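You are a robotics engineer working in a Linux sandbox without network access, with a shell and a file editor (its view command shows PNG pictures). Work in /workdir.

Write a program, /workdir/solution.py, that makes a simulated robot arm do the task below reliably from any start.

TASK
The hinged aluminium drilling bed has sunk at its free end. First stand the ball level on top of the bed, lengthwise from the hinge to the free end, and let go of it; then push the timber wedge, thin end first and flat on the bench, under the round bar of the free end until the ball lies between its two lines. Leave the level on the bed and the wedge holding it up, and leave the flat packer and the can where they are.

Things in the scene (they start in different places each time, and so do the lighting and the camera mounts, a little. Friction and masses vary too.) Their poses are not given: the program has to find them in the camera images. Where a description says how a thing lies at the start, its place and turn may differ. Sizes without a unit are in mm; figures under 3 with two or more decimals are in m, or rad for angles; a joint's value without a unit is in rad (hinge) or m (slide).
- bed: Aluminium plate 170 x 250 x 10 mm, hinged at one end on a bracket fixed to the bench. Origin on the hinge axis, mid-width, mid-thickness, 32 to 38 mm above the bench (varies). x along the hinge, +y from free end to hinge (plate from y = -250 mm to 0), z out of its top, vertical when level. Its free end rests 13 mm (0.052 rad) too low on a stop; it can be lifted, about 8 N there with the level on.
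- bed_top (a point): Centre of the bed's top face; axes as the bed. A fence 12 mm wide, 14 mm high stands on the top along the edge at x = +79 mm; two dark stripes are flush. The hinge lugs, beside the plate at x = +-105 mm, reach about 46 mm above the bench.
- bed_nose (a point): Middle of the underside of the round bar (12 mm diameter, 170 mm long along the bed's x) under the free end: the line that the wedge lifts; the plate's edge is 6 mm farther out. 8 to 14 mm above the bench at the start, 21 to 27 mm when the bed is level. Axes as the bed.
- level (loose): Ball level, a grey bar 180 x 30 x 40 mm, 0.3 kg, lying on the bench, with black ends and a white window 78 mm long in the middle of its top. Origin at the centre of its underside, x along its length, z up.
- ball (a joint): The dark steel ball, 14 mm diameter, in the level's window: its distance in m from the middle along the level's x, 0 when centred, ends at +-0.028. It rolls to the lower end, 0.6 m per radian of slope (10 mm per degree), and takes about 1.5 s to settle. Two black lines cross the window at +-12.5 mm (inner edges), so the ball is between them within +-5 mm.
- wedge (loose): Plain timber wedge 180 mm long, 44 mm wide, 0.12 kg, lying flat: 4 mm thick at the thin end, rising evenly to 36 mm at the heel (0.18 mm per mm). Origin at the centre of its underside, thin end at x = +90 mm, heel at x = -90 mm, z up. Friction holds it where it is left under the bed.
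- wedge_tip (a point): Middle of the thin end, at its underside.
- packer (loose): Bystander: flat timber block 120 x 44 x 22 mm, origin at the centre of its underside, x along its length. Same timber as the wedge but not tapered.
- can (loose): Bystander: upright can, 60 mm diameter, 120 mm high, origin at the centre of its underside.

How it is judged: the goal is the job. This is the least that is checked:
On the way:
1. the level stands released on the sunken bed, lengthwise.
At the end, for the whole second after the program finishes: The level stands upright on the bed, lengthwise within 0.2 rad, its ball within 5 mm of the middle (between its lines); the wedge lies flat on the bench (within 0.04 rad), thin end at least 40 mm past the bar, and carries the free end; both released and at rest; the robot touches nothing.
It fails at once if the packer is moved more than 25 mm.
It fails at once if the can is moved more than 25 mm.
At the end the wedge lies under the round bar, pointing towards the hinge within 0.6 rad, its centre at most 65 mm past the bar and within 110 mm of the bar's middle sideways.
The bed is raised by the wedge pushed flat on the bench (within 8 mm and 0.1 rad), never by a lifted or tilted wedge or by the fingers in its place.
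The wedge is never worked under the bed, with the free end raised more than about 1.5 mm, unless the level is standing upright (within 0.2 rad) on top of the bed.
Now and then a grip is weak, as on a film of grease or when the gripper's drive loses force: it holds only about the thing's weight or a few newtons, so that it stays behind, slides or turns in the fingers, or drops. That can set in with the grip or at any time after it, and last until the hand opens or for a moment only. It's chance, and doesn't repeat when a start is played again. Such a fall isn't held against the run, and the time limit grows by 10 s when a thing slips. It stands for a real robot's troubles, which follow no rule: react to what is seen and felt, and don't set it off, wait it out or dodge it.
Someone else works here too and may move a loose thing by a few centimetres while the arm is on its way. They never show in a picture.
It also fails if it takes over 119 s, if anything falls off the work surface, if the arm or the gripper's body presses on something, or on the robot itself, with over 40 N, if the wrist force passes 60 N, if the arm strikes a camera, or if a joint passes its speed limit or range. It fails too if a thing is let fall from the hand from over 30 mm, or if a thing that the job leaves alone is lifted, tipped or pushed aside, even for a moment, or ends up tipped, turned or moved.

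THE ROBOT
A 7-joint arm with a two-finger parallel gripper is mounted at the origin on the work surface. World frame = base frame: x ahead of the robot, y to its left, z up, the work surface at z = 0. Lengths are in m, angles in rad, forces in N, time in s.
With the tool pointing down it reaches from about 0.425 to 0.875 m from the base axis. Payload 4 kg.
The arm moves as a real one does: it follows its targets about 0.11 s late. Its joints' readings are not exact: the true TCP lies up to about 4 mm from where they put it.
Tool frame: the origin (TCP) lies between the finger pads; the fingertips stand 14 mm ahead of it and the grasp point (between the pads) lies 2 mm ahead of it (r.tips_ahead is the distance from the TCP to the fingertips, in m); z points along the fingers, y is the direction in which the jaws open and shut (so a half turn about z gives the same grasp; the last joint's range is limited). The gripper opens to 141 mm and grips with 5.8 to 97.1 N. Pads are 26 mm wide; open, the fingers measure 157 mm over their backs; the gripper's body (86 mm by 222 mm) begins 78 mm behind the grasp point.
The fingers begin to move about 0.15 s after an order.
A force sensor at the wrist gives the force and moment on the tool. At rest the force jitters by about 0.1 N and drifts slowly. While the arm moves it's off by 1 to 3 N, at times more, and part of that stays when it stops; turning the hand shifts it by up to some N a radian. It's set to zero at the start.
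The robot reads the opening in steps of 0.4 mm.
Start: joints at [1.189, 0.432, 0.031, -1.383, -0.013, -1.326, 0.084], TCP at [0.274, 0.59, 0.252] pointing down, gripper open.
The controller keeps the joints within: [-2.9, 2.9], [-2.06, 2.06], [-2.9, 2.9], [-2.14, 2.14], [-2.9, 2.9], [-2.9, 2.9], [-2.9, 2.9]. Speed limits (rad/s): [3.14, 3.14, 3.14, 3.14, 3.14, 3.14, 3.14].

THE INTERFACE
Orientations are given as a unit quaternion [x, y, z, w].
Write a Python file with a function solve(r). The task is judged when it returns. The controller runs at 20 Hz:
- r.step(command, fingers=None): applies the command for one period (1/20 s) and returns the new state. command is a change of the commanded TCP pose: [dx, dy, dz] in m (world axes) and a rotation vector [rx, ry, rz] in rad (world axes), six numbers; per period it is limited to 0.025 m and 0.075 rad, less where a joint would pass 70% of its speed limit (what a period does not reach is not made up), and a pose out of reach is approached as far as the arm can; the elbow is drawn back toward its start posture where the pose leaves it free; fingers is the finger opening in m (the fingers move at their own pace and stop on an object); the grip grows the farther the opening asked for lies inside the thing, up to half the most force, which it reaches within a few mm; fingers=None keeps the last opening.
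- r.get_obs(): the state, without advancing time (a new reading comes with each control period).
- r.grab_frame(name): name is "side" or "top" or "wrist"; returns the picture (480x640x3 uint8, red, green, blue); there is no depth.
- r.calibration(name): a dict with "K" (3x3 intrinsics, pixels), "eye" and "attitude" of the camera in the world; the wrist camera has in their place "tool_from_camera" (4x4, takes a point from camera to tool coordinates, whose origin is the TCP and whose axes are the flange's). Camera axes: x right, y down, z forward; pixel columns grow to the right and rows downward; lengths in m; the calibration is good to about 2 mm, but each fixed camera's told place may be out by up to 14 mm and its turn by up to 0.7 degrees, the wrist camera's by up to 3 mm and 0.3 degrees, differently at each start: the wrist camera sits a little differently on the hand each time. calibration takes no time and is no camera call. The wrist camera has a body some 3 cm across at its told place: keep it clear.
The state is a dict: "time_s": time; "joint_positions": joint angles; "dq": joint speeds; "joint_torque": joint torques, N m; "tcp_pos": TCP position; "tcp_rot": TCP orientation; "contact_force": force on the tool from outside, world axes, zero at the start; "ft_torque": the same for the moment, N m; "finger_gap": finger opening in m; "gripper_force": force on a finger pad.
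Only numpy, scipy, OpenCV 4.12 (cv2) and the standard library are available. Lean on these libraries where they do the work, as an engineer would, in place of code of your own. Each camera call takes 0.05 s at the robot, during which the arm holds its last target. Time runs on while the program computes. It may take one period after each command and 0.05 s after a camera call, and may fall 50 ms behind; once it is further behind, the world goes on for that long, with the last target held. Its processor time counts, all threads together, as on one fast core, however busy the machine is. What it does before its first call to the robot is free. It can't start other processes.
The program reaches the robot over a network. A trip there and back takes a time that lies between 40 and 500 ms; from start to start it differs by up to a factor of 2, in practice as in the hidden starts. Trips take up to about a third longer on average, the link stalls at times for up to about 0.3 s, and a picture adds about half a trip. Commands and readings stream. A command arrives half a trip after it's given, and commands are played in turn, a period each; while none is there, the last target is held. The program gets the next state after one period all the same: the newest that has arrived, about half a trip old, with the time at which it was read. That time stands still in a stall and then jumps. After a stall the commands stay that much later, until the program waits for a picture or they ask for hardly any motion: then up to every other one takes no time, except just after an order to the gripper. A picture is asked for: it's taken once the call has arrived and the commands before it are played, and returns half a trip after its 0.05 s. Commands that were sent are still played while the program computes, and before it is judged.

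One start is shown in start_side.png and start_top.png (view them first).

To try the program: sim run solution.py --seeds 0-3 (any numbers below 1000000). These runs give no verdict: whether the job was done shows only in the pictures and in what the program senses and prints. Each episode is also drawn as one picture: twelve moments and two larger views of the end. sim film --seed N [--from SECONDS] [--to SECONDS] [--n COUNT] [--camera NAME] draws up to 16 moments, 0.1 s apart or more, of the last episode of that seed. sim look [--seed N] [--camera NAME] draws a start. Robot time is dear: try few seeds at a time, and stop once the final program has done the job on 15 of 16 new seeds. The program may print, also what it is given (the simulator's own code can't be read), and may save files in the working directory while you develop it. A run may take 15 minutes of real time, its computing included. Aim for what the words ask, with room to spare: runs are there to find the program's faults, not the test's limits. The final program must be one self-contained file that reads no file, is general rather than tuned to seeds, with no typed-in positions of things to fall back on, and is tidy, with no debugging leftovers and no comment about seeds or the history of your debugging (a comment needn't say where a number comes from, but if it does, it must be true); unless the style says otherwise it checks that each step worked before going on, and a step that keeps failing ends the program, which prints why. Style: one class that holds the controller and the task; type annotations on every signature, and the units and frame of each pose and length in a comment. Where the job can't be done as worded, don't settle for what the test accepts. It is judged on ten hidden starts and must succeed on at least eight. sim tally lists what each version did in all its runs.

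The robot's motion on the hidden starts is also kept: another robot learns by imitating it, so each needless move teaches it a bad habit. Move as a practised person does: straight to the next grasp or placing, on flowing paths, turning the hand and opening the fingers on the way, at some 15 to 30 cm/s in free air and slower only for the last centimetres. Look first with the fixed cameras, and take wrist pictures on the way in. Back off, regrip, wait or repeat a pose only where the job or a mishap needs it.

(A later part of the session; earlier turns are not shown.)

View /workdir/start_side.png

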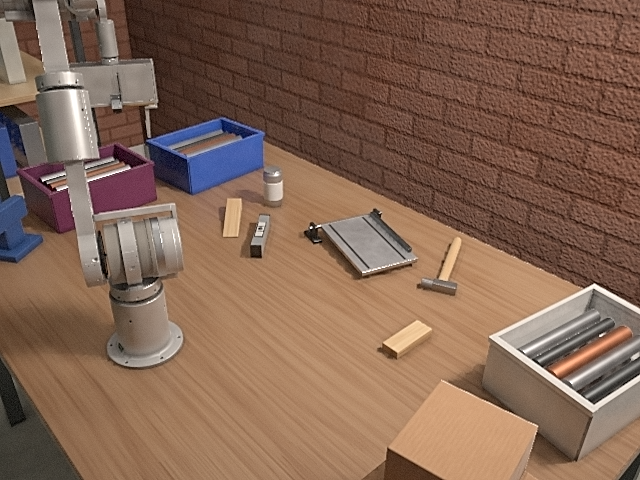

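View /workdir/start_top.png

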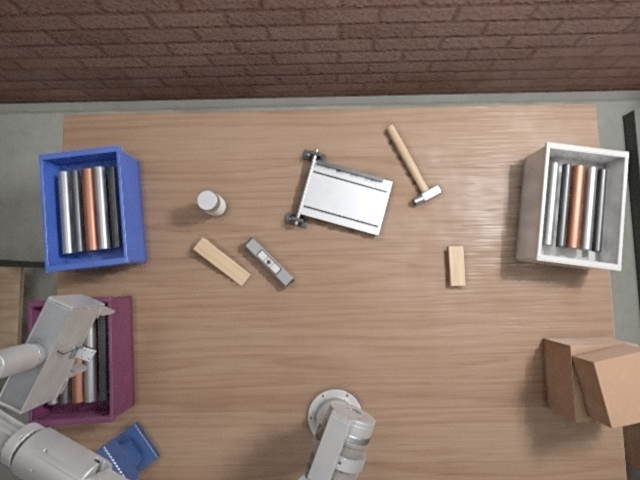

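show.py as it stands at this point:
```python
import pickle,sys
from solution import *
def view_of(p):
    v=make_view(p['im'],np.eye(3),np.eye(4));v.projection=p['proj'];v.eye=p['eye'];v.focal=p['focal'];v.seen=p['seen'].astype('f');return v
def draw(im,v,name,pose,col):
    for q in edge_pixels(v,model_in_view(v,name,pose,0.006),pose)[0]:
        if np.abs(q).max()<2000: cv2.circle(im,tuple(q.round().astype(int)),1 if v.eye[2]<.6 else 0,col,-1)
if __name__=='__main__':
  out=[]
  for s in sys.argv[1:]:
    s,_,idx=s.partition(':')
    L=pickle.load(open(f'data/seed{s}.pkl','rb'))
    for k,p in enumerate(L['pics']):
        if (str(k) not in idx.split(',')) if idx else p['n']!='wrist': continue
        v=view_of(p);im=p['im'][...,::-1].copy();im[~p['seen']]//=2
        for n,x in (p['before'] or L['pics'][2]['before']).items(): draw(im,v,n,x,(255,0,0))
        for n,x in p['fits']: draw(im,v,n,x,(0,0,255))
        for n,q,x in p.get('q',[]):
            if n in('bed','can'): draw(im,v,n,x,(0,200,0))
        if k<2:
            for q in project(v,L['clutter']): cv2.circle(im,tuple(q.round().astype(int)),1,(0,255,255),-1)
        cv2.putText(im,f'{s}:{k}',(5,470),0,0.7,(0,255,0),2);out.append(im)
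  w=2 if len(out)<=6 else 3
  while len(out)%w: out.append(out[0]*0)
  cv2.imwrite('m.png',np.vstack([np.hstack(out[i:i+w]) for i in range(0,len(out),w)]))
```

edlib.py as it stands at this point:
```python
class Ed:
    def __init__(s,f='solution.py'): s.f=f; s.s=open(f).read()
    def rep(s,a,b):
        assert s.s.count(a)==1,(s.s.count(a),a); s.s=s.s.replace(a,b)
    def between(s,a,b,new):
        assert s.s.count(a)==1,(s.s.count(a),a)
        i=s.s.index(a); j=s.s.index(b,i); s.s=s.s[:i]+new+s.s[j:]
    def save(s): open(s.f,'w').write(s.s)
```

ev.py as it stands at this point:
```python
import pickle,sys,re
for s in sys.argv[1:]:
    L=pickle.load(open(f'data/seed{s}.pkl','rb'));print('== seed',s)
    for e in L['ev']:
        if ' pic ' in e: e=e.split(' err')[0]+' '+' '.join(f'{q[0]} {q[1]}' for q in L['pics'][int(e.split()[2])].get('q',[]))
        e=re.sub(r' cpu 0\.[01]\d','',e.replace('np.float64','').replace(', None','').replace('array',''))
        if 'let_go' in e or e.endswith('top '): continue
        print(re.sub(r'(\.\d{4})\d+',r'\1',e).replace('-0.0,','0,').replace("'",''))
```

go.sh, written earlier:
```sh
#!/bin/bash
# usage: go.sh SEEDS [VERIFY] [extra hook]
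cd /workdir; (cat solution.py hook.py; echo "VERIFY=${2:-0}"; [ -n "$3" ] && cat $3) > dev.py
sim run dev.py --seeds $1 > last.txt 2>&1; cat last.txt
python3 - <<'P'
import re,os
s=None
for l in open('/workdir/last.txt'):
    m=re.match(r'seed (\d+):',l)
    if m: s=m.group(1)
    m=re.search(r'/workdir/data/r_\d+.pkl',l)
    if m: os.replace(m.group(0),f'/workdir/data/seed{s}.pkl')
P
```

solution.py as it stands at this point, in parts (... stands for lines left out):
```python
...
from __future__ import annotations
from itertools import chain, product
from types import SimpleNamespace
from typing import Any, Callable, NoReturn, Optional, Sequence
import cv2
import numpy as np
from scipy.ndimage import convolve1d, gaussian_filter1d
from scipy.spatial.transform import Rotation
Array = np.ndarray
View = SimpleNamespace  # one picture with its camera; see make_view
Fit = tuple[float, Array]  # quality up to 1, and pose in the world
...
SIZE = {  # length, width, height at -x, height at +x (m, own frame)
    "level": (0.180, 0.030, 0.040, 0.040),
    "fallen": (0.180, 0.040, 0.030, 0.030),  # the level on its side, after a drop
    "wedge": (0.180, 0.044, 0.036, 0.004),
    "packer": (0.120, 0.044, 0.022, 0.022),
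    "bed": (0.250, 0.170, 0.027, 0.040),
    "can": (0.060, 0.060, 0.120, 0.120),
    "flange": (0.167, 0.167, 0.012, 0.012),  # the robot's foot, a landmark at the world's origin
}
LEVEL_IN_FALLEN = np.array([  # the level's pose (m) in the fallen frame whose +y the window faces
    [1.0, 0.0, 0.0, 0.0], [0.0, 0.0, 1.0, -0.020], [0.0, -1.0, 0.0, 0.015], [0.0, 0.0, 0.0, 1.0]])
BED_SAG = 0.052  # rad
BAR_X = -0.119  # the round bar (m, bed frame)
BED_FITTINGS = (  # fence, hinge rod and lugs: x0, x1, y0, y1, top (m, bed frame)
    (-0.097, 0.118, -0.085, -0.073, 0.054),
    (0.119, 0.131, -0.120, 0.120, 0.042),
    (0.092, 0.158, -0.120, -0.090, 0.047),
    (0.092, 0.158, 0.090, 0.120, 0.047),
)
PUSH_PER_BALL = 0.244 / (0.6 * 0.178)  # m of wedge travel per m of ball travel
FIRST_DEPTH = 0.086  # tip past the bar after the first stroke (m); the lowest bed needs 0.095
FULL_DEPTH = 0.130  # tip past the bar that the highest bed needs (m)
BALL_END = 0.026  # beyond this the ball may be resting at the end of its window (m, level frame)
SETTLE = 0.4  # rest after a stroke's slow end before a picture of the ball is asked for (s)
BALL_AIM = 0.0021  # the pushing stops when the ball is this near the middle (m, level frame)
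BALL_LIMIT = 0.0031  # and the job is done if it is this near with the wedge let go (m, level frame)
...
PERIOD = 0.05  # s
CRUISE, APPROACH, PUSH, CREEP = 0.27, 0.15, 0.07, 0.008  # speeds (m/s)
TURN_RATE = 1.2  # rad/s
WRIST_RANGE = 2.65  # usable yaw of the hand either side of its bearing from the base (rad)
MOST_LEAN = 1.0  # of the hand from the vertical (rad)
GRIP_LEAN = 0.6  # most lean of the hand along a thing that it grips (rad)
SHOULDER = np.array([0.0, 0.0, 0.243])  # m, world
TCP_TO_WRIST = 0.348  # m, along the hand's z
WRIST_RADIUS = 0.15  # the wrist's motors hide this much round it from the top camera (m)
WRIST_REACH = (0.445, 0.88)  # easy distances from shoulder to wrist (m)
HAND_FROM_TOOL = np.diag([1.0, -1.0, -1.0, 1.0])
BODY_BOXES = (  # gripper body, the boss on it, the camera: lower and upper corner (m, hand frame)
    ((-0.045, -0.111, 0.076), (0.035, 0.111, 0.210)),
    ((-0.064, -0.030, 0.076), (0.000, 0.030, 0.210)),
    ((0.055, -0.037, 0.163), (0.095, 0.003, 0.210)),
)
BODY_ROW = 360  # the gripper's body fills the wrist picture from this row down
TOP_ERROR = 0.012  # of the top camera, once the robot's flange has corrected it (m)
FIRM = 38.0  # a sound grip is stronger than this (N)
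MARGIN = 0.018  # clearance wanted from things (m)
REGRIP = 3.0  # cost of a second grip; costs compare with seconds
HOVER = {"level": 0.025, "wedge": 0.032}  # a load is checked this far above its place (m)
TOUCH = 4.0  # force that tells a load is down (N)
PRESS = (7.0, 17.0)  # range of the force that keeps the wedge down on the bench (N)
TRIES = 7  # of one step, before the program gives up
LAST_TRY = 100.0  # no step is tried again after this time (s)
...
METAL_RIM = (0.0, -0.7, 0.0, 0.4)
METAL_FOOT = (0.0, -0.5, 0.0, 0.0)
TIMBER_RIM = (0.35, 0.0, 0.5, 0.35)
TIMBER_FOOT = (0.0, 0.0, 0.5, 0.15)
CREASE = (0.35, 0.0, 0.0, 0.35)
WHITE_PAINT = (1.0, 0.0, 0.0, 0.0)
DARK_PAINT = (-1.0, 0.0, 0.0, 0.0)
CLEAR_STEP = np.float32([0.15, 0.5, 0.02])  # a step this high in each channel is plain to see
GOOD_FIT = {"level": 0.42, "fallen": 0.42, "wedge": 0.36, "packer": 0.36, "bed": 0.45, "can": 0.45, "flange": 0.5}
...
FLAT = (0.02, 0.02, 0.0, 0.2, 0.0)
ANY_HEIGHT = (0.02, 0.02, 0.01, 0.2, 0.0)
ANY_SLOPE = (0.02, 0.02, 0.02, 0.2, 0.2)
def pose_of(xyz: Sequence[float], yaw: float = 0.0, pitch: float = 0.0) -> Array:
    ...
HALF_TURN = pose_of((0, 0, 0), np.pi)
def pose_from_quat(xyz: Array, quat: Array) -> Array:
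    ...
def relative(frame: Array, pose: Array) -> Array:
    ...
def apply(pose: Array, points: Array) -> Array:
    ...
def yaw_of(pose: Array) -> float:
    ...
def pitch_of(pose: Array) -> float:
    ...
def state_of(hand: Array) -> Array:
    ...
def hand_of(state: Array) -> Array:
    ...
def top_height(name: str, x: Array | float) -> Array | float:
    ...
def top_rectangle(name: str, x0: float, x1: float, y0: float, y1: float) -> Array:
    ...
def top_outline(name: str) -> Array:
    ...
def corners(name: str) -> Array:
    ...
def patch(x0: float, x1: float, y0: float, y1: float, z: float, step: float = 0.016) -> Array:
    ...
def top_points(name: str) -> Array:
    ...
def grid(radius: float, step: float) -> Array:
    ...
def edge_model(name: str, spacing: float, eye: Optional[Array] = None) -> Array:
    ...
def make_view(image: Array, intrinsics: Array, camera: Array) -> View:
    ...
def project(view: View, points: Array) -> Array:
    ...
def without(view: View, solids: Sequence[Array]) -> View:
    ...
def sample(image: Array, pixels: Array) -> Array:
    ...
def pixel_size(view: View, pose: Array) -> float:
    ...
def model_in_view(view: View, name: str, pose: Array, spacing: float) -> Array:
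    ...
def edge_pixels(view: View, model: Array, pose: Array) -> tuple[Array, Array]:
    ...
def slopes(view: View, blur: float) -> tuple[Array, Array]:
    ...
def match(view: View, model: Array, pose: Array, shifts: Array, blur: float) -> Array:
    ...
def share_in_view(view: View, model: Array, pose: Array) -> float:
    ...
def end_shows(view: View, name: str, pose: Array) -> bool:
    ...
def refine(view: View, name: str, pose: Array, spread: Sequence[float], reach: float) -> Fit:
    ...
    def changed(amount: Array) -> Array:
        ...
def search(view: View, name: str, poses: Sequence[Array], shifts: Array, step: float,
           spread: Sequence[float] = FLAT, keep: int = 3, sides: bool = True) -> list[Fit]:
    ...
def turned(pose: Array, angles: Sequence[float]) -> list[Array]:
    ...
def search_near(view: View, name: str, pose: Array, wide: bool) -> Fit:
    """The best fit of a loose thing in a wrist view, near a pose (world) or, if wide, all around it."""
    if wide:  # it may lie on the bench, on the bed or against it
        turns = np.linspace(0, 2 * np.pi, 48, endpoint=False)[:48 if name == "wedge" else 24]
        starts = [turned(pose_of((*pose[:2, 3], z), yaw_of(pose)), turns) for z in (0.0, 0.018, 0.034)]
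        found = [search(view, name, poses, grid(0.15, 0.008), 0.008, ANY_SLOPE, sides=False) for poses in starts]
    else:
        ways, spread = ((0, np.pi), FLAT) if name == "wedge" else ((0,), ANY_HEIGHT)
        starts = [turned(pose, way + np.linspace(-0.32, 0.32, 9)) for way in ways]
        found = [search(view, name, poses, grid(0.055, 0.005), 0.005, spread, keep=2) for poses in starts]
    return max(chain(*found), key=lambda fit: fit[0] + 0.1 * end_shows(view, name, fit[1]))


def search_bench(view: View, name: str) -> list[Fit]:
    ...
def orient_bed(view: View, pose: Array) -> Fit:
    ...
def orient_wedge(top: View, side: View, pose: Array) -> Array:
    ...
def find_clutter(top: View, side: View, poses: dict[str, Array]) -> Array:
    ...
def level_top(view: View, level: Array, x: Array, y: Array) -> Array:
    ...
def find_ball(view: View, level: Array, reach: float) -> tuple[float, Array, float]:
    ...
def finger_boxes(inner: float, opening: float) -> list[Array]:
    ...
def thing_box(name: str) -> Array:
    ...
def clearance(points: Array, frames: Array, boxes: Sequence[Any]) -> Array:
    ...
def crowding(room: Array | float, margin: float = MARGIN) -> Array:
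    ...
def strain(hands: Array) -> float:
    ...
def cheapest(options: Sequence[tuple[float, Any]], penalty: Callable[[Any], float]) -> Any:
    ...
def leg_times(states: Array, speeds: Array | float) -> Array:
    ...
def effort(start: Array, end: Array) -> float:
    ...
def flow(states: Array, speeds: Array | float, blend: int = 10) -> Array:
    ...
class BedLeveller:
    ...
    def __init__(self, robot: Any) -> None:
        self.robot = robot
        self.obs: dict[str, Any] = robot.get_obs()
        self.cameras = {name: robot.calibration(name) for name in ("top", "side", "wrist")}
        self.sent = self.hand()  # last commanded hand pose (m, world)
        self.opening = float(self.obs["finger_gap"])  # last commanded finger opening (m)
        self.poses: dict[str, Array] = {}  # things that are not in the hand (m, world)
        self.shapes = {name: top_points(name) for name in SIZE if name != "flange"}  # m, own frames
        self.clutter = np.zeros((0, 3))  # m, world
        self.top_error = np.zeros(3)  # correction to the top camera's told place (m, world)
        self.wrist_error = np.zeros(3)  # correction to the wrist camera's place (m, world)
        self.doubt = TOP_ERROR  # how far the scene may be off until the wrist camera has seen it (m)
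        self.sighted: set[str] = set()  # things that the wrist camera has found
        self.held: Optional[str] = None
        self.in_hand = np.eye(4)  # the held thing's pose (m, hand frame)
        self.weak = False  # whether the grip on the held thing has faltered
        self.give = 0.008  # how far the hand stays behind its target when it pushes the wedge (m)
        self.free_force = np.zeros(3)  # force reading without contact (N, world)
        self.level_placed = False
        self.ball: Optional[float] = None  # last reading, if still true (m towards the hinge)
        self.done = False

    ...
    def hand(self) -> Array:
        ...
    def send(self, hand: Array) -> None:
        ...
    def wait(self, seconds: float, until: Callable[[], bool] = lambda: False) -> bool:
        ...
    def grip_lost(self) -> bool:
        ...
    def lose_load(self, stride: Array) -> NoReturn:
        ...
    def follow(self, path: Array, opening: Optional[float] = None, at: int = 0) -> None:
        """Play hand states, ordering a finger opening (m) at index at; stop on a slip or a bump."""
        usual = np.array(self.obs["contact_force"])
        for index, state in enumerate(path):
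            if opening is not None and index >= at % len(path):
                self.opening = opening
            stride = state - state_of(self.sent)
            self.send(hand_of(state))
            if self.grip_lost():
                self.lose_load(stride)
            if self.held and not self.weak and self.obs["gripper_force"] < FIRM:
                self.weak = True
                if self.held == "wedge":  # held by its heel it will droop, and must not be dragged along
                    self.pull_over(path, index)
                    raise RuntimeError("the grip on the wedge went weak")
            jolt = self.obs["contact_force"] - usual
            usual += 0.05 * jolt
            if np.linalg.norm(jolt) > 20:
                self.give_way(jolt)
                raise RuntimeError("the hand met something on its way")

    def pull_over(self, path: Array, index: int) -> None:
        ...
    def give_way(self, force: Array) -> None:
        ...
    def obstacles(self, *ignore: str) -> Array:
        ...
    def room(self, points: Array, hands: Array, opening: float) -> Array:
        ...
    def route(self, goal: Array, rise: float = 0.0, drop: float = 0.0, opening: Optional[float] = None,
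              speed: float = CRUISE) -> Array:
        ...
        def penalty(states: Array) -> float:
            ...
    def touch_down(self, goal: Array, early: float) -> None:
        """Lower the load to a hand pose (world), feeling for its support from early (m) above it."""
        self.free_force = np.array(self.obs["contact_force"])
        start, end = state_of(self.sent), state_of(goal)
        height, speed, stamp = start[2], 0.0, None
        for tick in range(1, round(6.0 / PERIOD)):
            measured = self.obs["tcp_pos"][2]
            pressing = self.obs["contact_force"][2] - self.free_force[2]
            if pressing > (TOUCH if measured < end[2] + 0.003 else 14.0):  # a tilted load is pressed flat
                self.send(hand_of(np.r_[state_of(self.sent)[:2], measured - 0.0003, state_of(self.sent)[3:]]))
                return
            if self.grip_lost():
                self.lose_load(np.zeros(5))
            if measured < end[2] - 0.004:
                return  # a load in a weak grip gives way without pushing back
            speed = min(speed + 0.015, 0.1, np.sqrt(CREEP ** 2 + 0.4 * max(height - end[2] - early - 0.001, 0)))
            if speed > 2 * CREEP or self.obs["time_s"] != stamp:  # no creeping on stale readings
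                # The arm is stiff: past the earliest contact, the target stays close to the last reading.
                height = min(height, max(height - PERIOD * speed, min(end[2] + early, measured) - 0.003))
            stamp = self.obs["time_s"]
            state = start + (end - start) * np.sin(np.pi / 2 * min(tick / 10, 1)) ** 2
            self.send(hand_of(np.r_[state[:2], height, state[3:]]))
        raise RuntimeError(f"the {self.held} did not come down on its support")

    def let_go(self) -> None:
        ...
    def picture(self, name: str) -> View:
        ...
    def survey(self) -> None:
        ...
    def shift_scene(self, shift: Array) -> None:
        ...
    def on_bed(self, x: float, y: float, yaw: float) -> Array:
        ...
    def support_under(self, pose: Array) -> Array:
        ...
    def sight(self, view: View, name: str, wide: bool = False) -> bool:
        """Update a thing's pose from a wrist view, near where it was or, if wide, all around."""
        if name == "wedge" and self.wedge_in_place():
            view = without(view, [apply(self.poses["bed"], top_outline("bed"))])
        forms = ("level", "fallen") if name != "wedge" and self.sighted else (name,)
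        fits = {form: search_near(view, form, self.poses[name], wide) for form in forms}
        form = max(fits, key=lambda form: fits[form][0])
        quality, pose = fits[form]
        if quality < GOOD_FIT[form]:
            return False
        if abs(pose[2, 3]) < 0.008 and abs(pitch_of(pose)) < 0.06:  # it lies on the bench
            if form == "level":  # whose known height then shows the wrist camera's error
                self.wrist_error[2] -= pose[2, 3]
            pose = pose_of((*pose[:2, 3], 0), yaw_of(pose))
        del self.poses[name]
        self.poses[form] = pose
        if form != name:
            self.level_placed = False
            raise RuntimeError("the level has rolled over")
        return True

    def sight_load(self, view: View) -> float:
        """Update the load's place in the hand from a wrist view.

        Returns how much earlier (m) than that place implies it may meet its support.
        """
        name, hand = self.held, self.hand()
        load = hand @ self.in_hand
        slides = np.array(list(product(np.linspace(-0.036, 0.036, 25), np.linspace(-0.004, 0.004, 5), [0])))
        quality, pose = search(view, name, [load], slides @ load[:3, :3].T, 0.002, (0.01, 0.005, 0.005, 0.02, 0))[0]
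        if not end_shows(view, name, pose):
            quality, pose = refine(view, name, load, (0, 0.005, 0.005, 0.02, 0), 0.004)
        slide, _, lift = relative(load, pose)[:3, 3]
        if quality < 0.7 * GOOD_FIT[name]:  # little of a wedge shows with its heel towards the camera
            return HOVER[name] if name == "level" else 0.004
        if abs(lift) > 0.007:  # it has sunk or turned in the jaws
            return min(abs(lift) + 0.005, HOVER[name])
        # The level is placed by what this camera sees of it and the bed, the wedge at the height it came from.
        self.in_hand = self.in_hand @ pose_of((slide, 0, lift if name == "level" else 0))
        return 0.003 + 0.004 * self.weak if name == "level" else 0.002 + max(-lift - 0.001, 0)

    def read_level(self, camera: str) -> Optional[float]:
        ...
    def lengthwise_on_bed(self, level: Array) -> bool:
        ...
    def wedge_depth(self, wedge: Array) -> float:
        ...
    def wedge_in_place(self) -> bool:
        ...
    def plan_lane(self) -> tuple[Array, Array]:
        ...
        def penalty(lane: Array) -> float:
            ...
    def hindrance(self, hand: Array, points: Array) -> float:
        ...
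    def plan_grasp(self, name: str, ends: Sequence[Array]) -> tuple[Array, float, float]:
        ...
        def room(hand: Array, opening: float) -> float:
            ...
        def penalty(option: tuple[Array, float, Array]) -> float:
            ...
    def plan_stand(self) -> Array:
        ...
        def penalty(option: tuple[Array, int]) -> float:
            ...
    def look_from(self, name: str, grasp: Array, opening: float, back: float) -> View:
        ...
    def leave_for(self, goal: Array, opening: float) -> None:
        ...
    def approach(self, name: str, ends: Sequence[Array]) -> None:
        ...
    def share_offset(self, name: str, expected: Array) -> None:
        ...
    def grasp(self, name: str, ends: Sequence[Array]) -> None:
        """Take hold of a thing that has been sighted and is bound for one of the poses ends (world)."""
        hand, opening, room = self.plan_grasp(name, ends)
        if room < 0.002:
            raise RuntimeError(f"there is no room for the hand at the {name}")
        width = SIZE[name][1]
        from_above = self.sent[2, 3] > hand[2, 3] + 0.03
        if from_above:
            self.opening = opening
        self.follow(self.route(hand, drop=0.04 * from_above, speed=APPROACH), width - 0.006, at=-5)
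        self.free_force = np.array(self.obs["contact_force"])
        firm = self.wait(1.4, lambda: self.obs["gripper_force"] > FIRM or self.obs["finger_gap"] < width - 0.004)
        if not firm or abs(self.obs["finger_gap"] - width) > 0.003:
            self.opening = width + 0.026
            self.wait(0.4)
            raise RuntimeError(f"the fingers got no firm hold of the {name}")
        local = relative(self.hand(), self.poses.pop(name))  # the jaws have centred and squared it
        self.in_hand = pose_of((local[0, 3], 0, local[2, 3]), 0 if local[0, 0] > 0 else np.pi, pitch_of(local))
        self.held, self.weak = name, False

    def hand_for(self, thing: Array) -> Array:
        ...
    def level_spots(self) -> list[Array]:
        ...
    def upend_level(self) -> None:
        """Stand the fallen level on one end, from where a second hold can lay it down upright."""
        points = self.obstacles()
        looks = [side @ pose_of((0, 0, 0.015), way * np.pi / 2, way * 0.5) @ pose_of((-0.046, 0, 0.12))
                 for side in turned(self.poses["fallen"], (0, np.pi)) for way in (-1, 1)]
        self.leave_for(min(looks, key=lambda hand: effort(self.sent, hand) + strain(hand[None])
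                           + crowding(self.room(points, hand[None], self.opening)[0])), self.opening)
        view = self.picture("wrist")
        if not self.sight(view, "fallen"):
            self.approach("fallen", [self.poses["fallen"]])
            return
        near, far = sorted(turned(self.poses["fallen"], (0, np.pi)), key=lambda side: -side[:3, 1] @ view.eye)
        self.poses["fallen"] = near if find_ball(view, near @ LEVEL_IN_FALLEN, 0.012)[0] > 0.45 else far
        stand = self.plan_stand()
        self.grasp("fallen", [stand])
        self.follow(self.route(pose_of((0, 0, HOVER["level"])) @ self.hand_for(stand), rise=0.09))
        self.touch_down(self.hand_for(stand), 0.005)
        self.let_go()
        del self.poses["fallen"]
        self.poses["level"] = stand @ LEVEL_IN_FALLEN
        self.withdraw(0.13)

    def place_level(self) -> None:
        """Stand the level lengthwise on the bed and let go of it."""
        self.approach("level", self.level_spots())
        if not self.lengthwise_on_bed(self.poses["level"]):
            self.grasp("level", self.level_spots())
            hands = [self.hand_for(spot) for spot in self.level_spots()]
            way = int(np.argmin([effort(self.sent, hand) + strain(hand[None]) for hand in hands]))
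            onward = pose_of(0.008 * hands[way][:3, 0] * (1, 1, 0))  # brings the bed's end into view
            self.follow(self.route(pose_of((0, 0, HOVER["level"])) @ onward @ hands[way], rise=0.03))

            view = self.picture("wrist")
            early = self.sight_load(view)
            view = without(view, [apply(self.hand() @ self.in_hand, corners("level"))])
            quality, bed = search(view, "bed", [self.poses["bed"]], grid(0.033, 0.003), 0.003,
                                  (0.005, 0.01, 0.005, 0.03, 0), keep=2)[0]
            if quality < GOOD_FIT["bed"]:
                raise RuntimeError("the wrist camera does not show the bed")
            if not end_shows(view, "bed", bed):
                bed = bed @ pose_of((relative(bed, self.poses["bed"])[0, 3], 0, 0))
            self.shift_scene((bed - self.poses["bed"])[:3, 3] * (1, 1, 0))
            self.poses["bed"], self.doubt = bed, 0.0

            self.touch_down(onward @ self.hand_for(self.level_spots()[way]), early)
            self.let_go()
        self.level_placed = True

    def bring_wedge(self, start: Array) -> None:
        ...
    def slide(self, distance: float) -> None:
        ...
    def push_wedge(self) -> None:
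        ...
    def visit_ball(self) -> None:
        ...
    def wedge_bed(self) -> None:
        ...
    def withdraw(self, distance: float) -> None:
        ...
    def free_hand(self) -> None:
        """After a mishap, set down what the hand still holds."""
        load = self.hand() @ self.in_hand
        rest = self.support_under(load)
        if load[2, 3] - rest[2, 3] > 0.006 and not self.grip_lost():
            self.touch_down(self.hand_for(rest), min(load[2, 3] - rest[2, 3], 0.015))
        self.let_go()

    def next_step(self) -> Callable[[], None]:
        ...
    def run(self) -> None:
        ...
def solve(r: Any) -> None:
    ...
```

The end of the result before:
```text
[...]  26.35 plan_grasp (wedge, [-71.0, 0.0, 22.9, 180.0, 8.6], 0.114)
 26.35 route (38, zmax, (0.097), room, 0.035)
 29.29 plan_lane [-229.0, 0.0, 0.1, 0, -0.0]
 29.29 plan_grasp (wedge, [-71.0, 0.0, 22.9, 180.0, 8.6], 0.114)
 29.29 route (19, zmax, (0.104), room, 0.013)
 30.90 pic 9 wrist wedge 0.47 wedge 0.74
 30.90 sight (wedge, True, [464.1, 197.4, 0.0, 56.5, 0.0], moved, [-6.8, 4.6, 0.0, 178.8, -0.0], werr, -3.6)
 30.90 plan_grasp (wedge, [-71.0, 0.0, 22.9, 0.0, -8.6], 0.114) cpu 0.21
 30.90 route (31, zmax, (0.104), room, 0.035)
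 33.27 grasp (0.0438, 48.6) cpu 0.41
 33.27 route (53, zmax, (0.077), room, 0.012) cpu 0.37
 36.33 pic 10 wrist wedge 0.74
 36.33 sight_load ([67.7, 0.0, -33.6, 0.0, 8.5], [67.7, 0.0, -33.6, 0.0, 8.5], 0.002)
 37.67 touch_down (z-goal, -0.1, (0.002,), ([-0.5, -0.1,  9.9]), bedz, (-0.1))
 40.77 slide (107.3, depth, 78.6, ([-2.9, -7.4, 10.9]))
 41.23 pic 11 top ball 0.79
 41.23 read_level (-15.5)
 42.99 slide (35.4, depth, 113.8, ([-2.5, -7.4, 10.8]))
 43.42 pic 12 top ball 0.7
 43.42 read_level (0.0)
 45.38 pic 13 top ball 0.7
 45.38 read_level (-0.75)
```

```bash
cd /workdir && sim film --seed 16 --from 12 --to 27 --n 12 --camera side; python3 show.py 16:4,5 17:8,9; python3 - <<'E'
import pickle,numpy as np
L=pickle.load(open('/workdir/data/seed16.pkl','rb'))
from solution import *
for s in L['steps']:
    if 16<s['time_s'] and round(s['time_s']*20)%5==0: print(round(s['time_s'],2),s['phase'],np.round(s['cmd'],3),np.round(state_of(pose_from_quat(s['tcp_pos'],s['tcp_rot'])@HAND_FROM_TOOL),3),np.round(s['joint_positions'],2),np.round(s['contact_force'],1))
E
```

View /workdir/m.png

```text
picture: /workdir/pics/part_1_16.png
16.25 grasp [ 0.484  0.155  0.026 -1.647 -0.6  ] [ 0.485  0.15   0.025 -1.649 -0.602] [ 1.02  0.83 -0.5  -1.71 -0.11 -1.07  2.31] [-1.8  4.3 -1.7]
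16.5 grasp [ 0.484  0.155  0.026 -1.647 -0.6  ] [ 0.485  0.153  0.025 -1.645 -0.599] [ 1.    0.81 -0.48 -1.71 -0.13 -1.07  2.32] [-1.3  4.4 -1.1]
16.75  [ 0.484  0.155  0.028 -1.647 -0.6  ] [ 0.485  0.153  0.025 -1.644 -0.597] [ 0.99  0.8  -0.45 -1.72 -0.15 -1.08  2.34] [-1.6  3.8 -2.6]
17.25  [ 0.484  0.155  0.106 -1.647 -0.6  ] [ 0.484  0.152  0.042 -1.645 -0.6  ] [ 0.97  0.76 -0.42 -1.72 -0.19 -1.11  2.36] [-1.5  3.8 -5.2]
17.48  [ 0.484  0.155  0.156 -1.647 -0.6  ] [ 0.484  0.152  0.08  -1.647 -0.599] [ 0.96  0.7  -0.41 -1.71 -0.21 -1.18  2.36] [-1.5  5.2 -4.9]
17.52  [ 0.484  0.155  0.166 -1.647 -0.6  ] [ 0.484  0.152  0.089 -1.646 -0.599] [ 0.96  0.69 -0.41 -1.7  -0.22 -1.19  2.35] [-0.7  4.  -3.8]
17.74  [ 0.483  0.155  0.2   -1.623 -0.586] [ 0.484  0.152  0.132 -1.647 -0.599] [ 0.96  0.63 -0.41 -1.68 -0.24 -1.27  2.34] [-0.1  4.8 -4.8]
18.0  [ 0.479  0.156  0.206 -1.439 -0.479] [ 0.484  0.152  0.183 -1.641 -0.596] [ 0.95  0.56 -0.4  -1.64 -0.26 -1.37  2.32] [-1.9  3.7 -3.7]
18.24  [ 0.472  0.158  0.195 -1.181 -0.328] [ 0.483  0.154  0.209 -1.54  -0.535] [ 0.95  0.47 -0.37 -1.67 -0.29 -1.34  2.24] [ 0.3  3.5 -3.5]
18.5  [ 0.466  0.16   0.183 -0.922 -0.177] [ 0.476  0.157  0.203 -1.282 -0.394] [ 0.92  0.33 -0.33 -1.8  -0.29 -1.18  2.02] [-2.1  3.7 -2.9]
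18.52  [ 0.465  0.16   0.18  -0.87  -0.146] [ 0.475  0.157  0.202 -1.256 -0.379] [ 0.92  0.32 -0.32 -1.81 -0.28 -1.16  1.99] [-2.4  3.7 -2.7]
18.73  [ 0.46   0.163  0.171 -0.663 -0.025] [ 0.47   0.158  0.192 -1.037 -0.253] [ 0.83  0.25 -0.28 -1.87 -0.21 -1.06  1.71] [-3.   3.7 -4. ]
18.99  [ 0.455  0.166  0.159 -0.404  0.126] [ 0.462  0.16   0.179 -0.77  -0.096] [ 0.69  0.22 -0.22 -1.89 -0.06 -1.02  1.28] [-2.4  2.9 -5.4]
19.24  [ 0.451  0.17   0.148 -0.145  0.277] [ 0.456  0.162  0.168 -0.512  0.053] [ 0.54  0.25 -0.15 -1.85  0.08 -1.08  0.86] [-3.1  2.2 -2.9]
19.5  [0.447 0.175 0.136 0.115 0.428] [ 0.454  0.163  0.156 -0.251  0.206] [ 0.42  0.34 -0.08 -1.77  0.14 -1.21  0.54] [-2.5  1.2 -2.3]
19.75  [0.444 0.18  0.124 0.374 0.58 ] [0.45  0.169 0.145 0.008 0.358] [ 0.37  0.44  0.   -1.68  0.12 -1.36  0.32] [-3.1  1.1 -1.7]
20.0  [0.442 0.186 0.113 0.633 0.731] [0.448 0.174 0.133 0.265 0.508] [ 0.37  0.55  0.07 -1.59  0.04 -1.51  0.16] [-1.8  0.7 -1.7]
20.25  [0.439 0.193 0.101 0.888 0.88 ] [0.446 0.179 0.121 0.523 0.659] [ 0.41  0.66  0.13 -1.51 -0.07 -1.64  0.04] [-1.2  0.4 -2. ]
20.74 touch_down [0.438 0.197 0.092 1.047 0.973] [0.441 0.196 0.1   0.996 0.929] [ 0.58  0.81  0.18 -1.47 -0.32 -1.79 -0.14] [ 0.1 -0.4 -0.6]
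20.99 touch_down [0.438 0.197 0.078 1.047 0.973] [0.44  0.197 0.096 1.054 0.969] [ 0.61  0.84  0.17 -1.47 -0.35 -1.8  -0.17] [-0.4 -0.1 -0.5]
21.24 touch_down [0.438 0.197 0.074 1.047 0.973] [0.44  0.193 0.086 1.05  0.978] [ 0.63  0.86  0.14 -1.47 -0.35 -1.79 -0.17] [-0.1  0.4 -0.6]
21.49 touch_down [0.438 0.197 0.072 1.047 0.973] [0.44  0.193 0.075 1.048 0.977] [ 0.64  0.87  0.12 -1.46 -0.34 -1.77 -0.18] [-0.6 -0.2 -0.6]
21.75 touch_down [0.438 0.197 0.07  1.047 0.973] [0.44  0.194 0.073 1.048 0.975] [ 0.65  0.88  0.1  -1.46 -0.33 -1.77 -0.19] [-0.1  0.  -0.1]
22.0 touch_down [0.438 0.197 0.07  1.047 0.973] [0.44  0.194 0.073 1.047 0.977] [ 0.66  0.88  0.09 -1.46 -0.32 -1.76 -0.2 ] [ 0.1 -0.1  7.1]
22.48 touch_down [0.438 0.197 0.07  1.047 0.973] [0.44  0.194 0.073 1.047 0.978] [ 0.68  0.89  0.06 -1.45 -0.31 -1.76 -0.21] [ 0.4  0.3 11.2]
22.74 touch_down [0.438 0.197 0.07  1.047 0.973] [0.44  0.194 0.073 1.047 0.979] [ 0.69  0.89  0.05 -1.45 -0.31 -1.76 -0.22] [ 0.4  0.4 11.3]
22.99 touch_down [0.438 0.197 0.07  1.047 0.973] [0.44  0.194 0.073 1.047 0.978] [ 0.69  0.89  0.04 -1.45 -0.3  -1.76 -0.22] [ 0.3  0.4 11.2]
23.25 touch_down [0.438 0.197 0.07  1.047 0.973] [0.44  0.194 0.073 1.047 0.978] [ 0.7   0.89  0.03 -1.44 -0.3  -1.75 -0.23] [ 0.5  0.4 11.3]
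23.5 touch_down [0.438 0.197 0.07  1.047 0.973] [0.44  0.194 0.073 1.047 0.978] [ 0.7   0.89  0.02 -1.44 -0.29 -1.75 -0.23] [ 0.6  0.3 11.3]
23.74 touch_down [0.438 0.197 0.07  1.047 0.973] [0.44  0.194 0.073 1.047 0.978] [ 0.71  0.89  0.01 -1.44 -0.29 -1.75 -0.24] [ 0.5  0.3 11.3]
24.0 touch_down [0.438 0.197 0.07  1.047 0.973] [0.44  0.194 0.073 1.047 0.978] [ 0.71  0.89  0.   -1.44 -0.29 -1.75 -0.24] [ 0.6  0.3 11.3]
24.75 touch_down [0.438 0.197 0.07  1.047 0.973] [0.44  0.194 0.073 1.047 0.978] [ 0.72  0.9  -0.01 -1.44 -0.28 -1.75 -0.25] [ 0.5  0.3 11.4]
24.98 touch_down [0.438 0.197 0.07  1.047 0.973] [0.44  0.194 0.073 1.047 0.978] [ 0.72  0.9  -0.02 -1.44 -0.28 -1.75 -0.25] [ 0.4  0.3 11.4]
25.5 touch_down [0.438 0.197 0.07  1.047 0.973] [0.44  0.194 0.073 1.047 0.978] [ 0.73  0.9  -0.02 -1.43 -0.27 -1.75 -0.26] [ 0.5  0.3 11.4]
25.52 touch_down [0.438 0.197 0.07  1.047 0.973] [0.44  0.194 0.073 1.047 0.978] [ 0.73  0.9  -0.02 -1.43 -0.27 -1.75 -0.26] [ 0.6  0.3 11.5]
25.75 touch_down [0.438 0.197 0.07  1.047 0.973] [0.44  0.194 0.073 1.047 0.978] [ 0.73  0.9  -0.03 -1.43 -0.27 -1.75 -0.26] [ 0.5  0.3 11.4]
25.99 touch_down [0.438 0.197 0.07  1.047 0.973] [0.44  0.194 0.073 1.047 0.978] [ 0.73  0.9  -0.03 -1.43 -0.27 -1.75 -0.26] [ 0.5  0.2 11.4]
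26.25 touch_down [0.438 0.197 0.07  1.047 0.973] [0.44  0.194 0.073 1.047 0.978] [ 0.73  0.9  -0.03 -1.43 -0.27 -1.75 -0.26] [ 0.5  0.3 11.4]
26.48 touch_down [0.438 0.197 0.07  1.047 0.973] [0.44  0.194 0.073 1.047 0.978] [ 0.74  0.9  -0.03 -1.43 -0.27 -1.75 -0.26] [ 0.5  0.3 11.5]
26.74 touch_down [0.436 0.187 0.065 0.527 0.649] [0.44  0.194 0.073 1.047 0.978] [ 0.74  0.9  -0.04 -1.43 -0.27 -1.74 -0.26] [ 0.6  0.3 11.3]
26.99 touch_down [ 0.43   0.155  0.048 -1.234 -0.448] [0.436 0.195 0.073 1.004 0.959] [ 0.73  0.89 -0.04 -1.43 -0.24 -1.74 -0.24] [-1.9  1.8 22.1]
```

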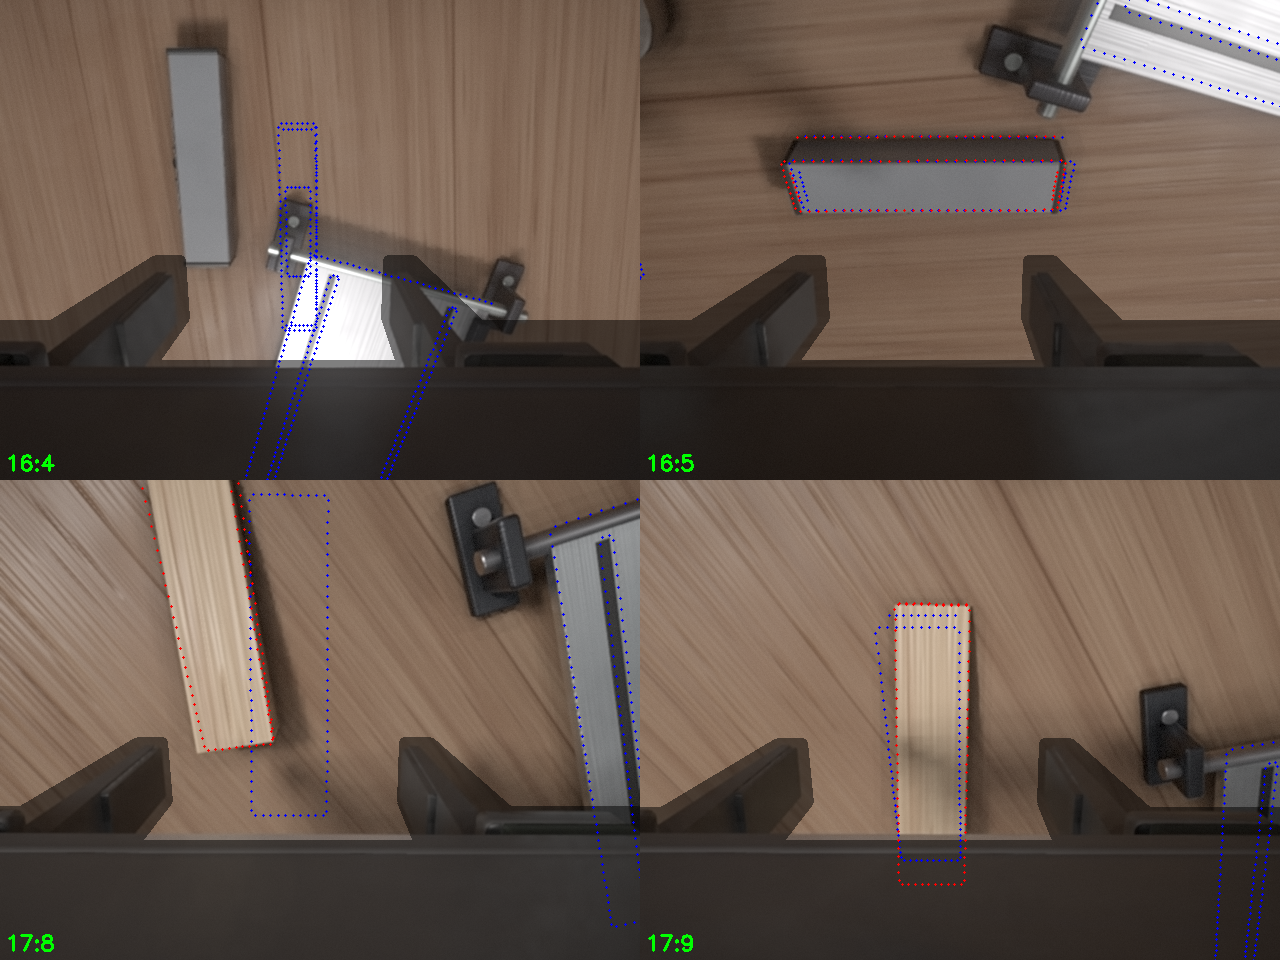

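```bash
cd /workdir && cat > e22.py <<'E'
from edlib import Ed
e=Ed()
e.between('''        height, speed, stamp = start[2], 0.0, None''','''            if self.grip_lost():
                self.lose_load(np.zeros(5))''','''        height, speed, stamp, resisted = start[2], 0.0, None, []
        for tick in range(1, round(6.0 / PERIOD)):
            measured = self.obs["tcp_pos"][2]
            pressing = self.obs["contact_force"][2] - self.free_force[2]
            resisted = resisted + [measured] if pressing > TOUCH else []
            # A load that touches too soon may be tilted, and is pressed for as long as it yields.
            stopped = pressing > PRESS[1] or len(resisted) > 8 and resisted[-9] - measured < 0.0005
            if stopped or resisted and measured < end[2] + 0.003:
                rest = state_of(self.sent)
                rest[2] = measured - 0.0003
                self.send(hand_of(rest))
                return
''')
e.between('''        load = self.hand() @ self.in_hand
        rest = self.support_under(load)''','''        self.let_go()

    def next_step''','''        load = self.hand() @ self.in_hand
        height = apply(load, corners(self.held))[:, 2].min() - self.support_under(load)[2, 3]
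        if height > 0.006 and not self.grip_lost():
            self.touch_down(pose_of((0, 0, -height)) @ self.hand(), min(height, 0.015))
''')
e.rep('''set down what the hand still holds."""''','''set what the hand still holds straight down."""''')
e.rep('''    return max(chain(*found), key=lambda fit: fit[0] + 0.1 * end_shows(view, name, fit[1]))''',
'''    # A fit counts for more if it shows an end, and if it does not turn the thing end for end.
    return max(chain(*found), key=lambda fit: fit[0] + 0.1 * end_shows(view, name, fit[1])
               + 0.1 * (fit[1][:3, 0] @ pose[:3, 0] > 0))''')
e.save()
E
python3 e22.py; grep -n "{name}\|{self.held}" solution.py; ./go.sh 16 0 hook_drop.py; python3 ev.py 16
```

```text
643:        raise RuntimeError(f"the {name} slipped out of the fingers")
754:        raise RuntimeError(f"the {self.held} did not come down on its support")
806:                raise RuntimeError(f"the top camera does not show the {name}")
1026:                raise RuntimeError(f"the wrist camera does not show the {name}")
1053:            raise RuntimeError(f"there is no room for the hand at the {name}")
1064:            raise RuntimeError(f"the fingers got no firm hold of the {name}")
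seed 16: stopped at 52.50 s: the force at the wrist passed 60 N (52.5 s, 1.48 s of it while the program computed)
  peaks (forces smoothed over 0.04 s; joint_speed as a share of its limit): {'wrist_N': 60.05, 'joint_speed': 0.55}; upsets: ['level was moved 20 mm at 2.4 s']
  printed:
    7.4 s, place_level: the level slipped out of the fingers
    10.6 s, place_level: the level has rolled over
    41.7 s, wedge_bed: the grip on the wedge went weak
    42.0 s, free_hand: the wedge slipped out of the fingers
    52.3 s, wedge_bed: the wedge has jammed
    /workdir/data/r_926261.pkl
seed 16 drawn, picture: /workdir/pics/film_40_16.png
1 run
== seed 16
  0.64 pic 1 side bed 0.87 level 0.8 can 0.73 wedge 0.76 packer 0.69 wedge 0.76 wedge 0.78 wedge 0.7 wedge 0.38 flange 0.82
  0.64 shift_scene [11.4 10.  -0. ]
  0.64 survey {bed: [604.6, -67.8, 0.0, 69.3, -0.0], level: [471.9, 223.4, 0.0, 97.2, -0.0], can: [610.1, 324.4, 0.0, -0.1, -0.0], wedge: [480.4, 433.2, 0.0, 161.6, -0.0], packer: [431.8, -415.2, 0.0, -12.4, -0.0]} cpu 1.54
  0.64 plan_grasp (level, [0.0, 0.0, 26.0, 0, -0.0], 0.1)
  0.64 route (46, zmax, (0.252), room, 0.066)
  3.76 pic 2 wrist level 0.84
  3.76 sight (level, True, [488.9, 217.7, 0.0, 97.2, 0.0], moved, [-7.8, -16.2, 0.0, 0.1, -0.0], werr, 0.0)
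  3.76 shift_scene [ 0. -0.  0.]
  3.76 plan_grasp (level, [0.0, 0.0, 26.0, 0, -0.0], 0.1)
  3.76 route (23, zmax, (0.101), room, 0.03)
  5.64 grasp (0.0296, 48.5)
  5.64 route (42, zmax, (0.107), room, 0.022)
  6.37 INJECT level [502. 200. 105.]
  7.41 plan_grasp (level, [60.0, 0, 26.0, 0.0, -0.0], 0.1)
  7.41 route (21, zmax, (0.101), room, 0.034)
  9.09 pic 3 wrist level 0.17 fallen 0.12
  9.09 sight (level, False, [561.9, 104.4, 0.0, 85.1, 0.0], moved, [0.0, 0, 0.0, 0.0, -0.0], werr, 0.0)
  9.09 route (20, zmax, (0.226), room, 0.05)
 10.58 pic 4 wrist level 0.43 level 0.31 level 0.25 fallen 0.65 fallen 0.7 fallen 0.7
 10.58 route (39, zmax, (0.226), room, 0.078)
 13.30 pic 5 wrist level 0.27 fallen 0.72 ball 0.13
 13.30 sight (fallen, True, [491.1, 174.0, 0.0, 82.4, 0.0], moved, [4.7, 1.4, 0.0, 0.4, -0.0], werr, 0.0) cpu 0.20
 13.30 plan_stand [[0, 0.87, 0.5, 0.43], [0, -0.5, 0.87, 0.17], [1.0, 0.0, 0.0, 0.09]]
 13.30 plan_grasp (fallen, [-20.0, 0.0, 25.6, 180.0, -34.4], 0.11) cpu 0.23
 13.30 route (48, zmax, (0.142), room, 0.018)
 16.57 grasp (0.0396, 45.2) cpu 0.51
 16.57 route (82, zmax, (0.209), room, 0.002) cpu 0.42
 22.48 touch_down (z-goal, 3.4, (0.005,), ([ 0.7,  0.2, 11.6]), bedz, (0.0))
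 24.16 plan_grasp (level, [0.0, 0.0, 29.6, 180.0, -34.4], 0.1)
 24.16 route (37, zmax, (0.169), room, 0.013)
 26.52 pic 6 wrist level 0.64 fallen 0.38
 26.52 sight (level, True, [424.6, 199.3, 94.3, -120.0, -89.5], moved, [4.3, -3.6, 1.8, 0.5, -0.0], werr, 0.0)
 26.52 plan_grasp (level, [0, 0.0, 29.6, 180.0, -34.4], 0.1)
 26.52 route (23, zmax, (0.169), room, 0.017)
 28.50 grasp (0.0296, 48.4)
 28.50 route (58, zmax, (0.214), room, -0.013) cpu 0.41
 31.84 pic 7 wrist level 0.59 bed 0.9
 31.84 sight_load ([-18.3, 0.0, -27.6, 180.0, -34.2], [-16.3, 0, -31.4, 180.0, -34.2], 0.003)
 31.84 shift_scene [ 1.5 -0.4 -0. ]
 33.89 touch_down (z-goal, -4.2, (0.003,), ([-0.6, -0. , -0.3]), bedz, (-2.9))
 34.42 plan_lane [-229.0, 0, 2.9, 0, -0.0]
 34.42 plan_grasp (wedge, [-71.0, 0.0, 22.9, 180.0, 8.6], 0.114) cpu 0.32
 34.42 route (53, zmax, (0.108), room, 0.009)
 37.67 pic 8 wrist wedge 0.73 wedge 0.62
 37.67 sight (wedge, True, [475.5, 437.0, 0.0, 161.2, 0.0], moved, [7.3, -1.9, 0.0, -0.4, -0.0], werr, 0.0)
 38.15 pic 9 top ball 0.74
 38.15 read_level (-27.25)
 38.15 plan_grasp (wedge, [-71.0, 0.0, 22.9, 180.0, 8.6], 0.114)
 38.15 route (23, zmax, (0.104), room, 0.014)
 40.06 grasp (0.0438, 48.1) cpu 0.21
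 40.06 route (78, zmax, (0.078), room, 0.014) cpu 0.36
 40.92 INJECT wedge [480. 312.  57.]
 41.98 plan_lane [-229.0, 0, 2.9, 0, -0.0]
 41.98 plan_grasp (wedge, [-71.0, 0.0, 22.9, 180.0, 8.6], 0.114)
 41.98 route (20, zmax, (0.105), room, 0.009)
 43.42 pic 10 wrist wedge 0.21 wedge 0.13
 43.42 sight (wedge, False, [374.0, 255.6, 0.0, 135.6, 0.0], moved, [0.0, 0.0, 0.0, 0.0, -0.0], werr, 0.0)
 43.42 route (20, zmax, (0.227), room, 0.068)
 44.98 pic 11 wrist wedge 0.73 wedge 0.7 wedge 0.7
 44.98 sight (wedge, True, [398.5, 313.3, 17.1, 136.7, 1.9], moved, [22.8, -58.4, 17.1, 1.1, 1.9], werr, 0.0) cpu 0.74
 44.98 plan_grasp (wedge, [-71.0, 0.0, 22.9, 180.0, 8.6], 0.114)
 44.98 route (37, zmax, (0.227), room, 0.025)
 47.69 grasp (0.0431, 48.7)
 47.69 route (68, zmax, (0.107), room, 0.016)
 51.55 pic 12 wrist wedge 0.23
 51.55 sight_load ([-68.3, 0.0, -34.1, 180.0, 8.7], [-68.3, 0.0, -34.1, 180.0, 8.7], 0.004)
 52.27 touch_down (z-goal, 19.4, (0.004,), ([-3.6,  2.5, 35.5]), bedz, (-2.9))
```

```bash
cd /workdir && python3 show.py 16:6,7,11,12; sim film --seed 16 --from 15 --to 35 --n 12 --camera side
```

View /workdir/m.png

View /workdir/pics/part_2_16.png

```text
picture: /workdir/pics/part_2_16.png
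```

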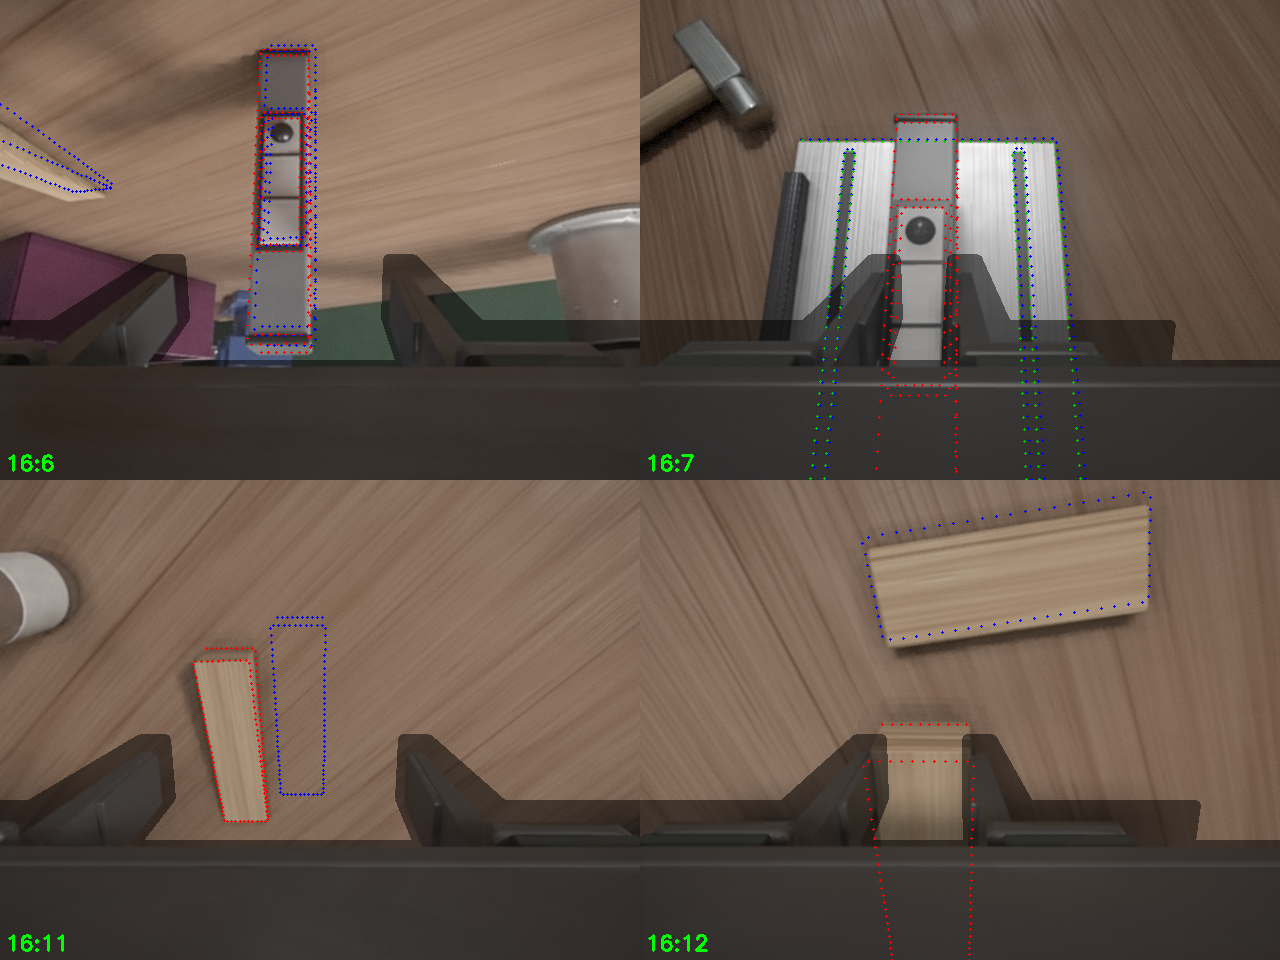

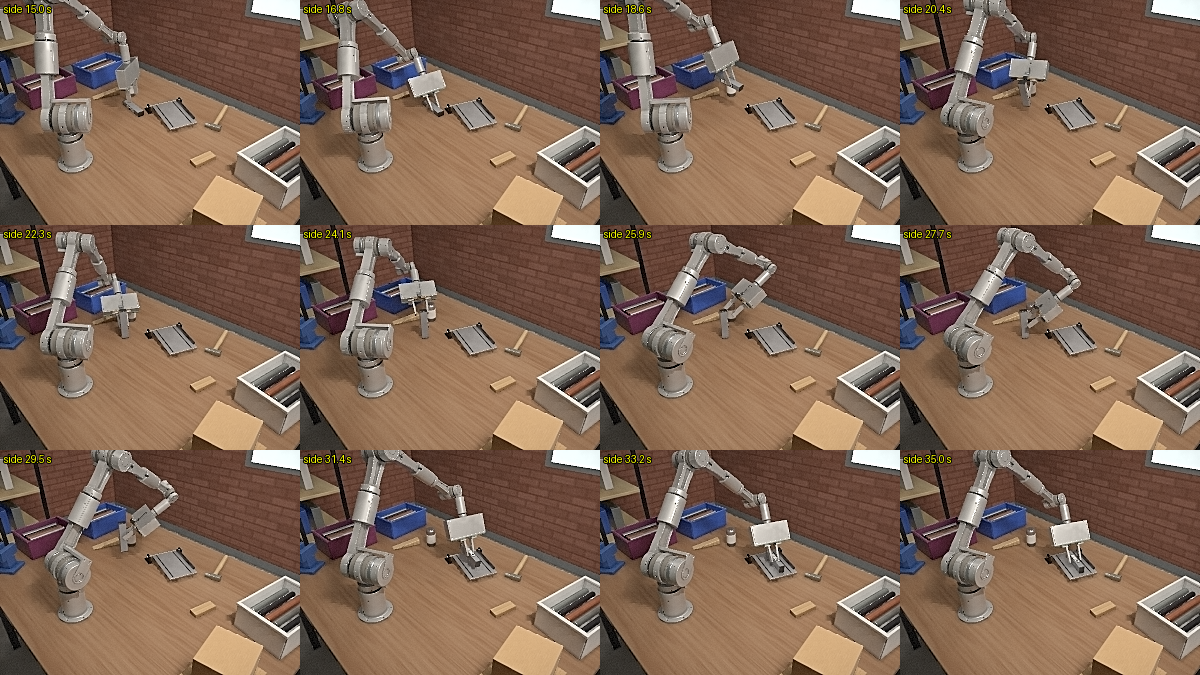

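```bash
cd /workdir && cat > e23.py <<'E'
from edlib import Ed
e=Ed()
e.rep('''        if abs(pose[2, 3]) < 0.008 and abs(pitch_of(pose)) < 0.06:  # it lies on the bench
''','''        footprint = thing_box(form) - ((0, 0, 0.1), (0, 0, 0))
        if wide and clearance(apply(self.poses["bed"], self.shapes["bed"]), pose[None], [footprint])[0] > 0:
            # A distant view tells height poorly, and what is clear of the bed can only lie on the bench.
            spot = view.eye + (pose[:3, 3] - view.eye) * view.eye[2] / (view.eye[2] - pose[2, 3])
            pose = refine(view, form, pose_of(spot, yaw_of(pose)), FLAT, 0.008)[1]
        elif abs(pose[2, 3]) < 0.008 and abs(pitch_of(pose)) < 0.06:  # it lies on the bench
''')
e.rep('''        local = relative(self.hand(), self.poses.pop(name))  # the jaws have centred and squared it
''','''        thing = self.poses.pop(name)
        local = relative(self.hand(), thing)  # the jaws have centred and squared it
''')
e.rep('''        self.held, self.weak = name, False
''','''        self.held, self.weak, self.from_bench = name, False, abs(thing[2, 3]) < 0.001
''')
e.rep('''        self.give = 0.008 ''','''        self.from_bench = True  # whether it was taken off the bench, which fixes its height in the hand
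        self.give = 0.008 ''')
e.rep('''            return HOVER[name] if name == "level" else 0.004
''','''            return 0.004 if name == "wedge" and self.from_bench else HOVER[name]
''')
e.rep("if measured < end[2] - 0.004:","if measured < end[2] - 0.006:")
e.save()
E
python3 e23.py; cat > t16.py <<'E'
import pickle,time
from solution import *
from show import view_of
L=pickle.load(open('data/seed16.pkl','rb'))
for k,f in((11,'wedge'),(4,'fallen')):
    p=L['pics'][k];v=view_of(p);b=p['before']
    q,pose=search_near(v,f,b.get(f,b['level']),True);print(q,pose[:3,3],pitch_of(pose))
    print('room',clearance(apply(b['bed'],top_points('bed')),pose[None],[thing_box(f)-((0,0,.1),(0,0,0))]))
    spot = v.eye + (pose[:3, 3] - v.eye) * v.eye[2] / (v.eye[2] - pose[2, 3])
    q,x=refine(v,f,pose_of(spot,yaw_of(pose)),FLAT,0.008);print(q,x[:3,3])
    q,x=refine(v,f,x,ANY_SLOPE,0.008);print(q,x[:3,3],pitch_of(x))
E
python3 t16.py
```

```text
0.7325966358184814 [0.39854209 0.31330742 0.01712898] 0.03285861038122896
room [0.15324421]
0.6297606825828552 [0.39642552 0.32121045 0.        ]
0.7310624122619629 [0.39834916 0.31394566 0.01590734] 0.02851136255347141
0.6963352560997009 [ 0.49181223  0.16913044 -0.00186543] -0.023111095221035157
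room [0.03026165]
0.7066422700881958 [0.49214276 0.16849108 0.        ]
0.6462457180023193 [ 0.49131241  0.17049158 -0.00476766] -0.0562095283193527
```

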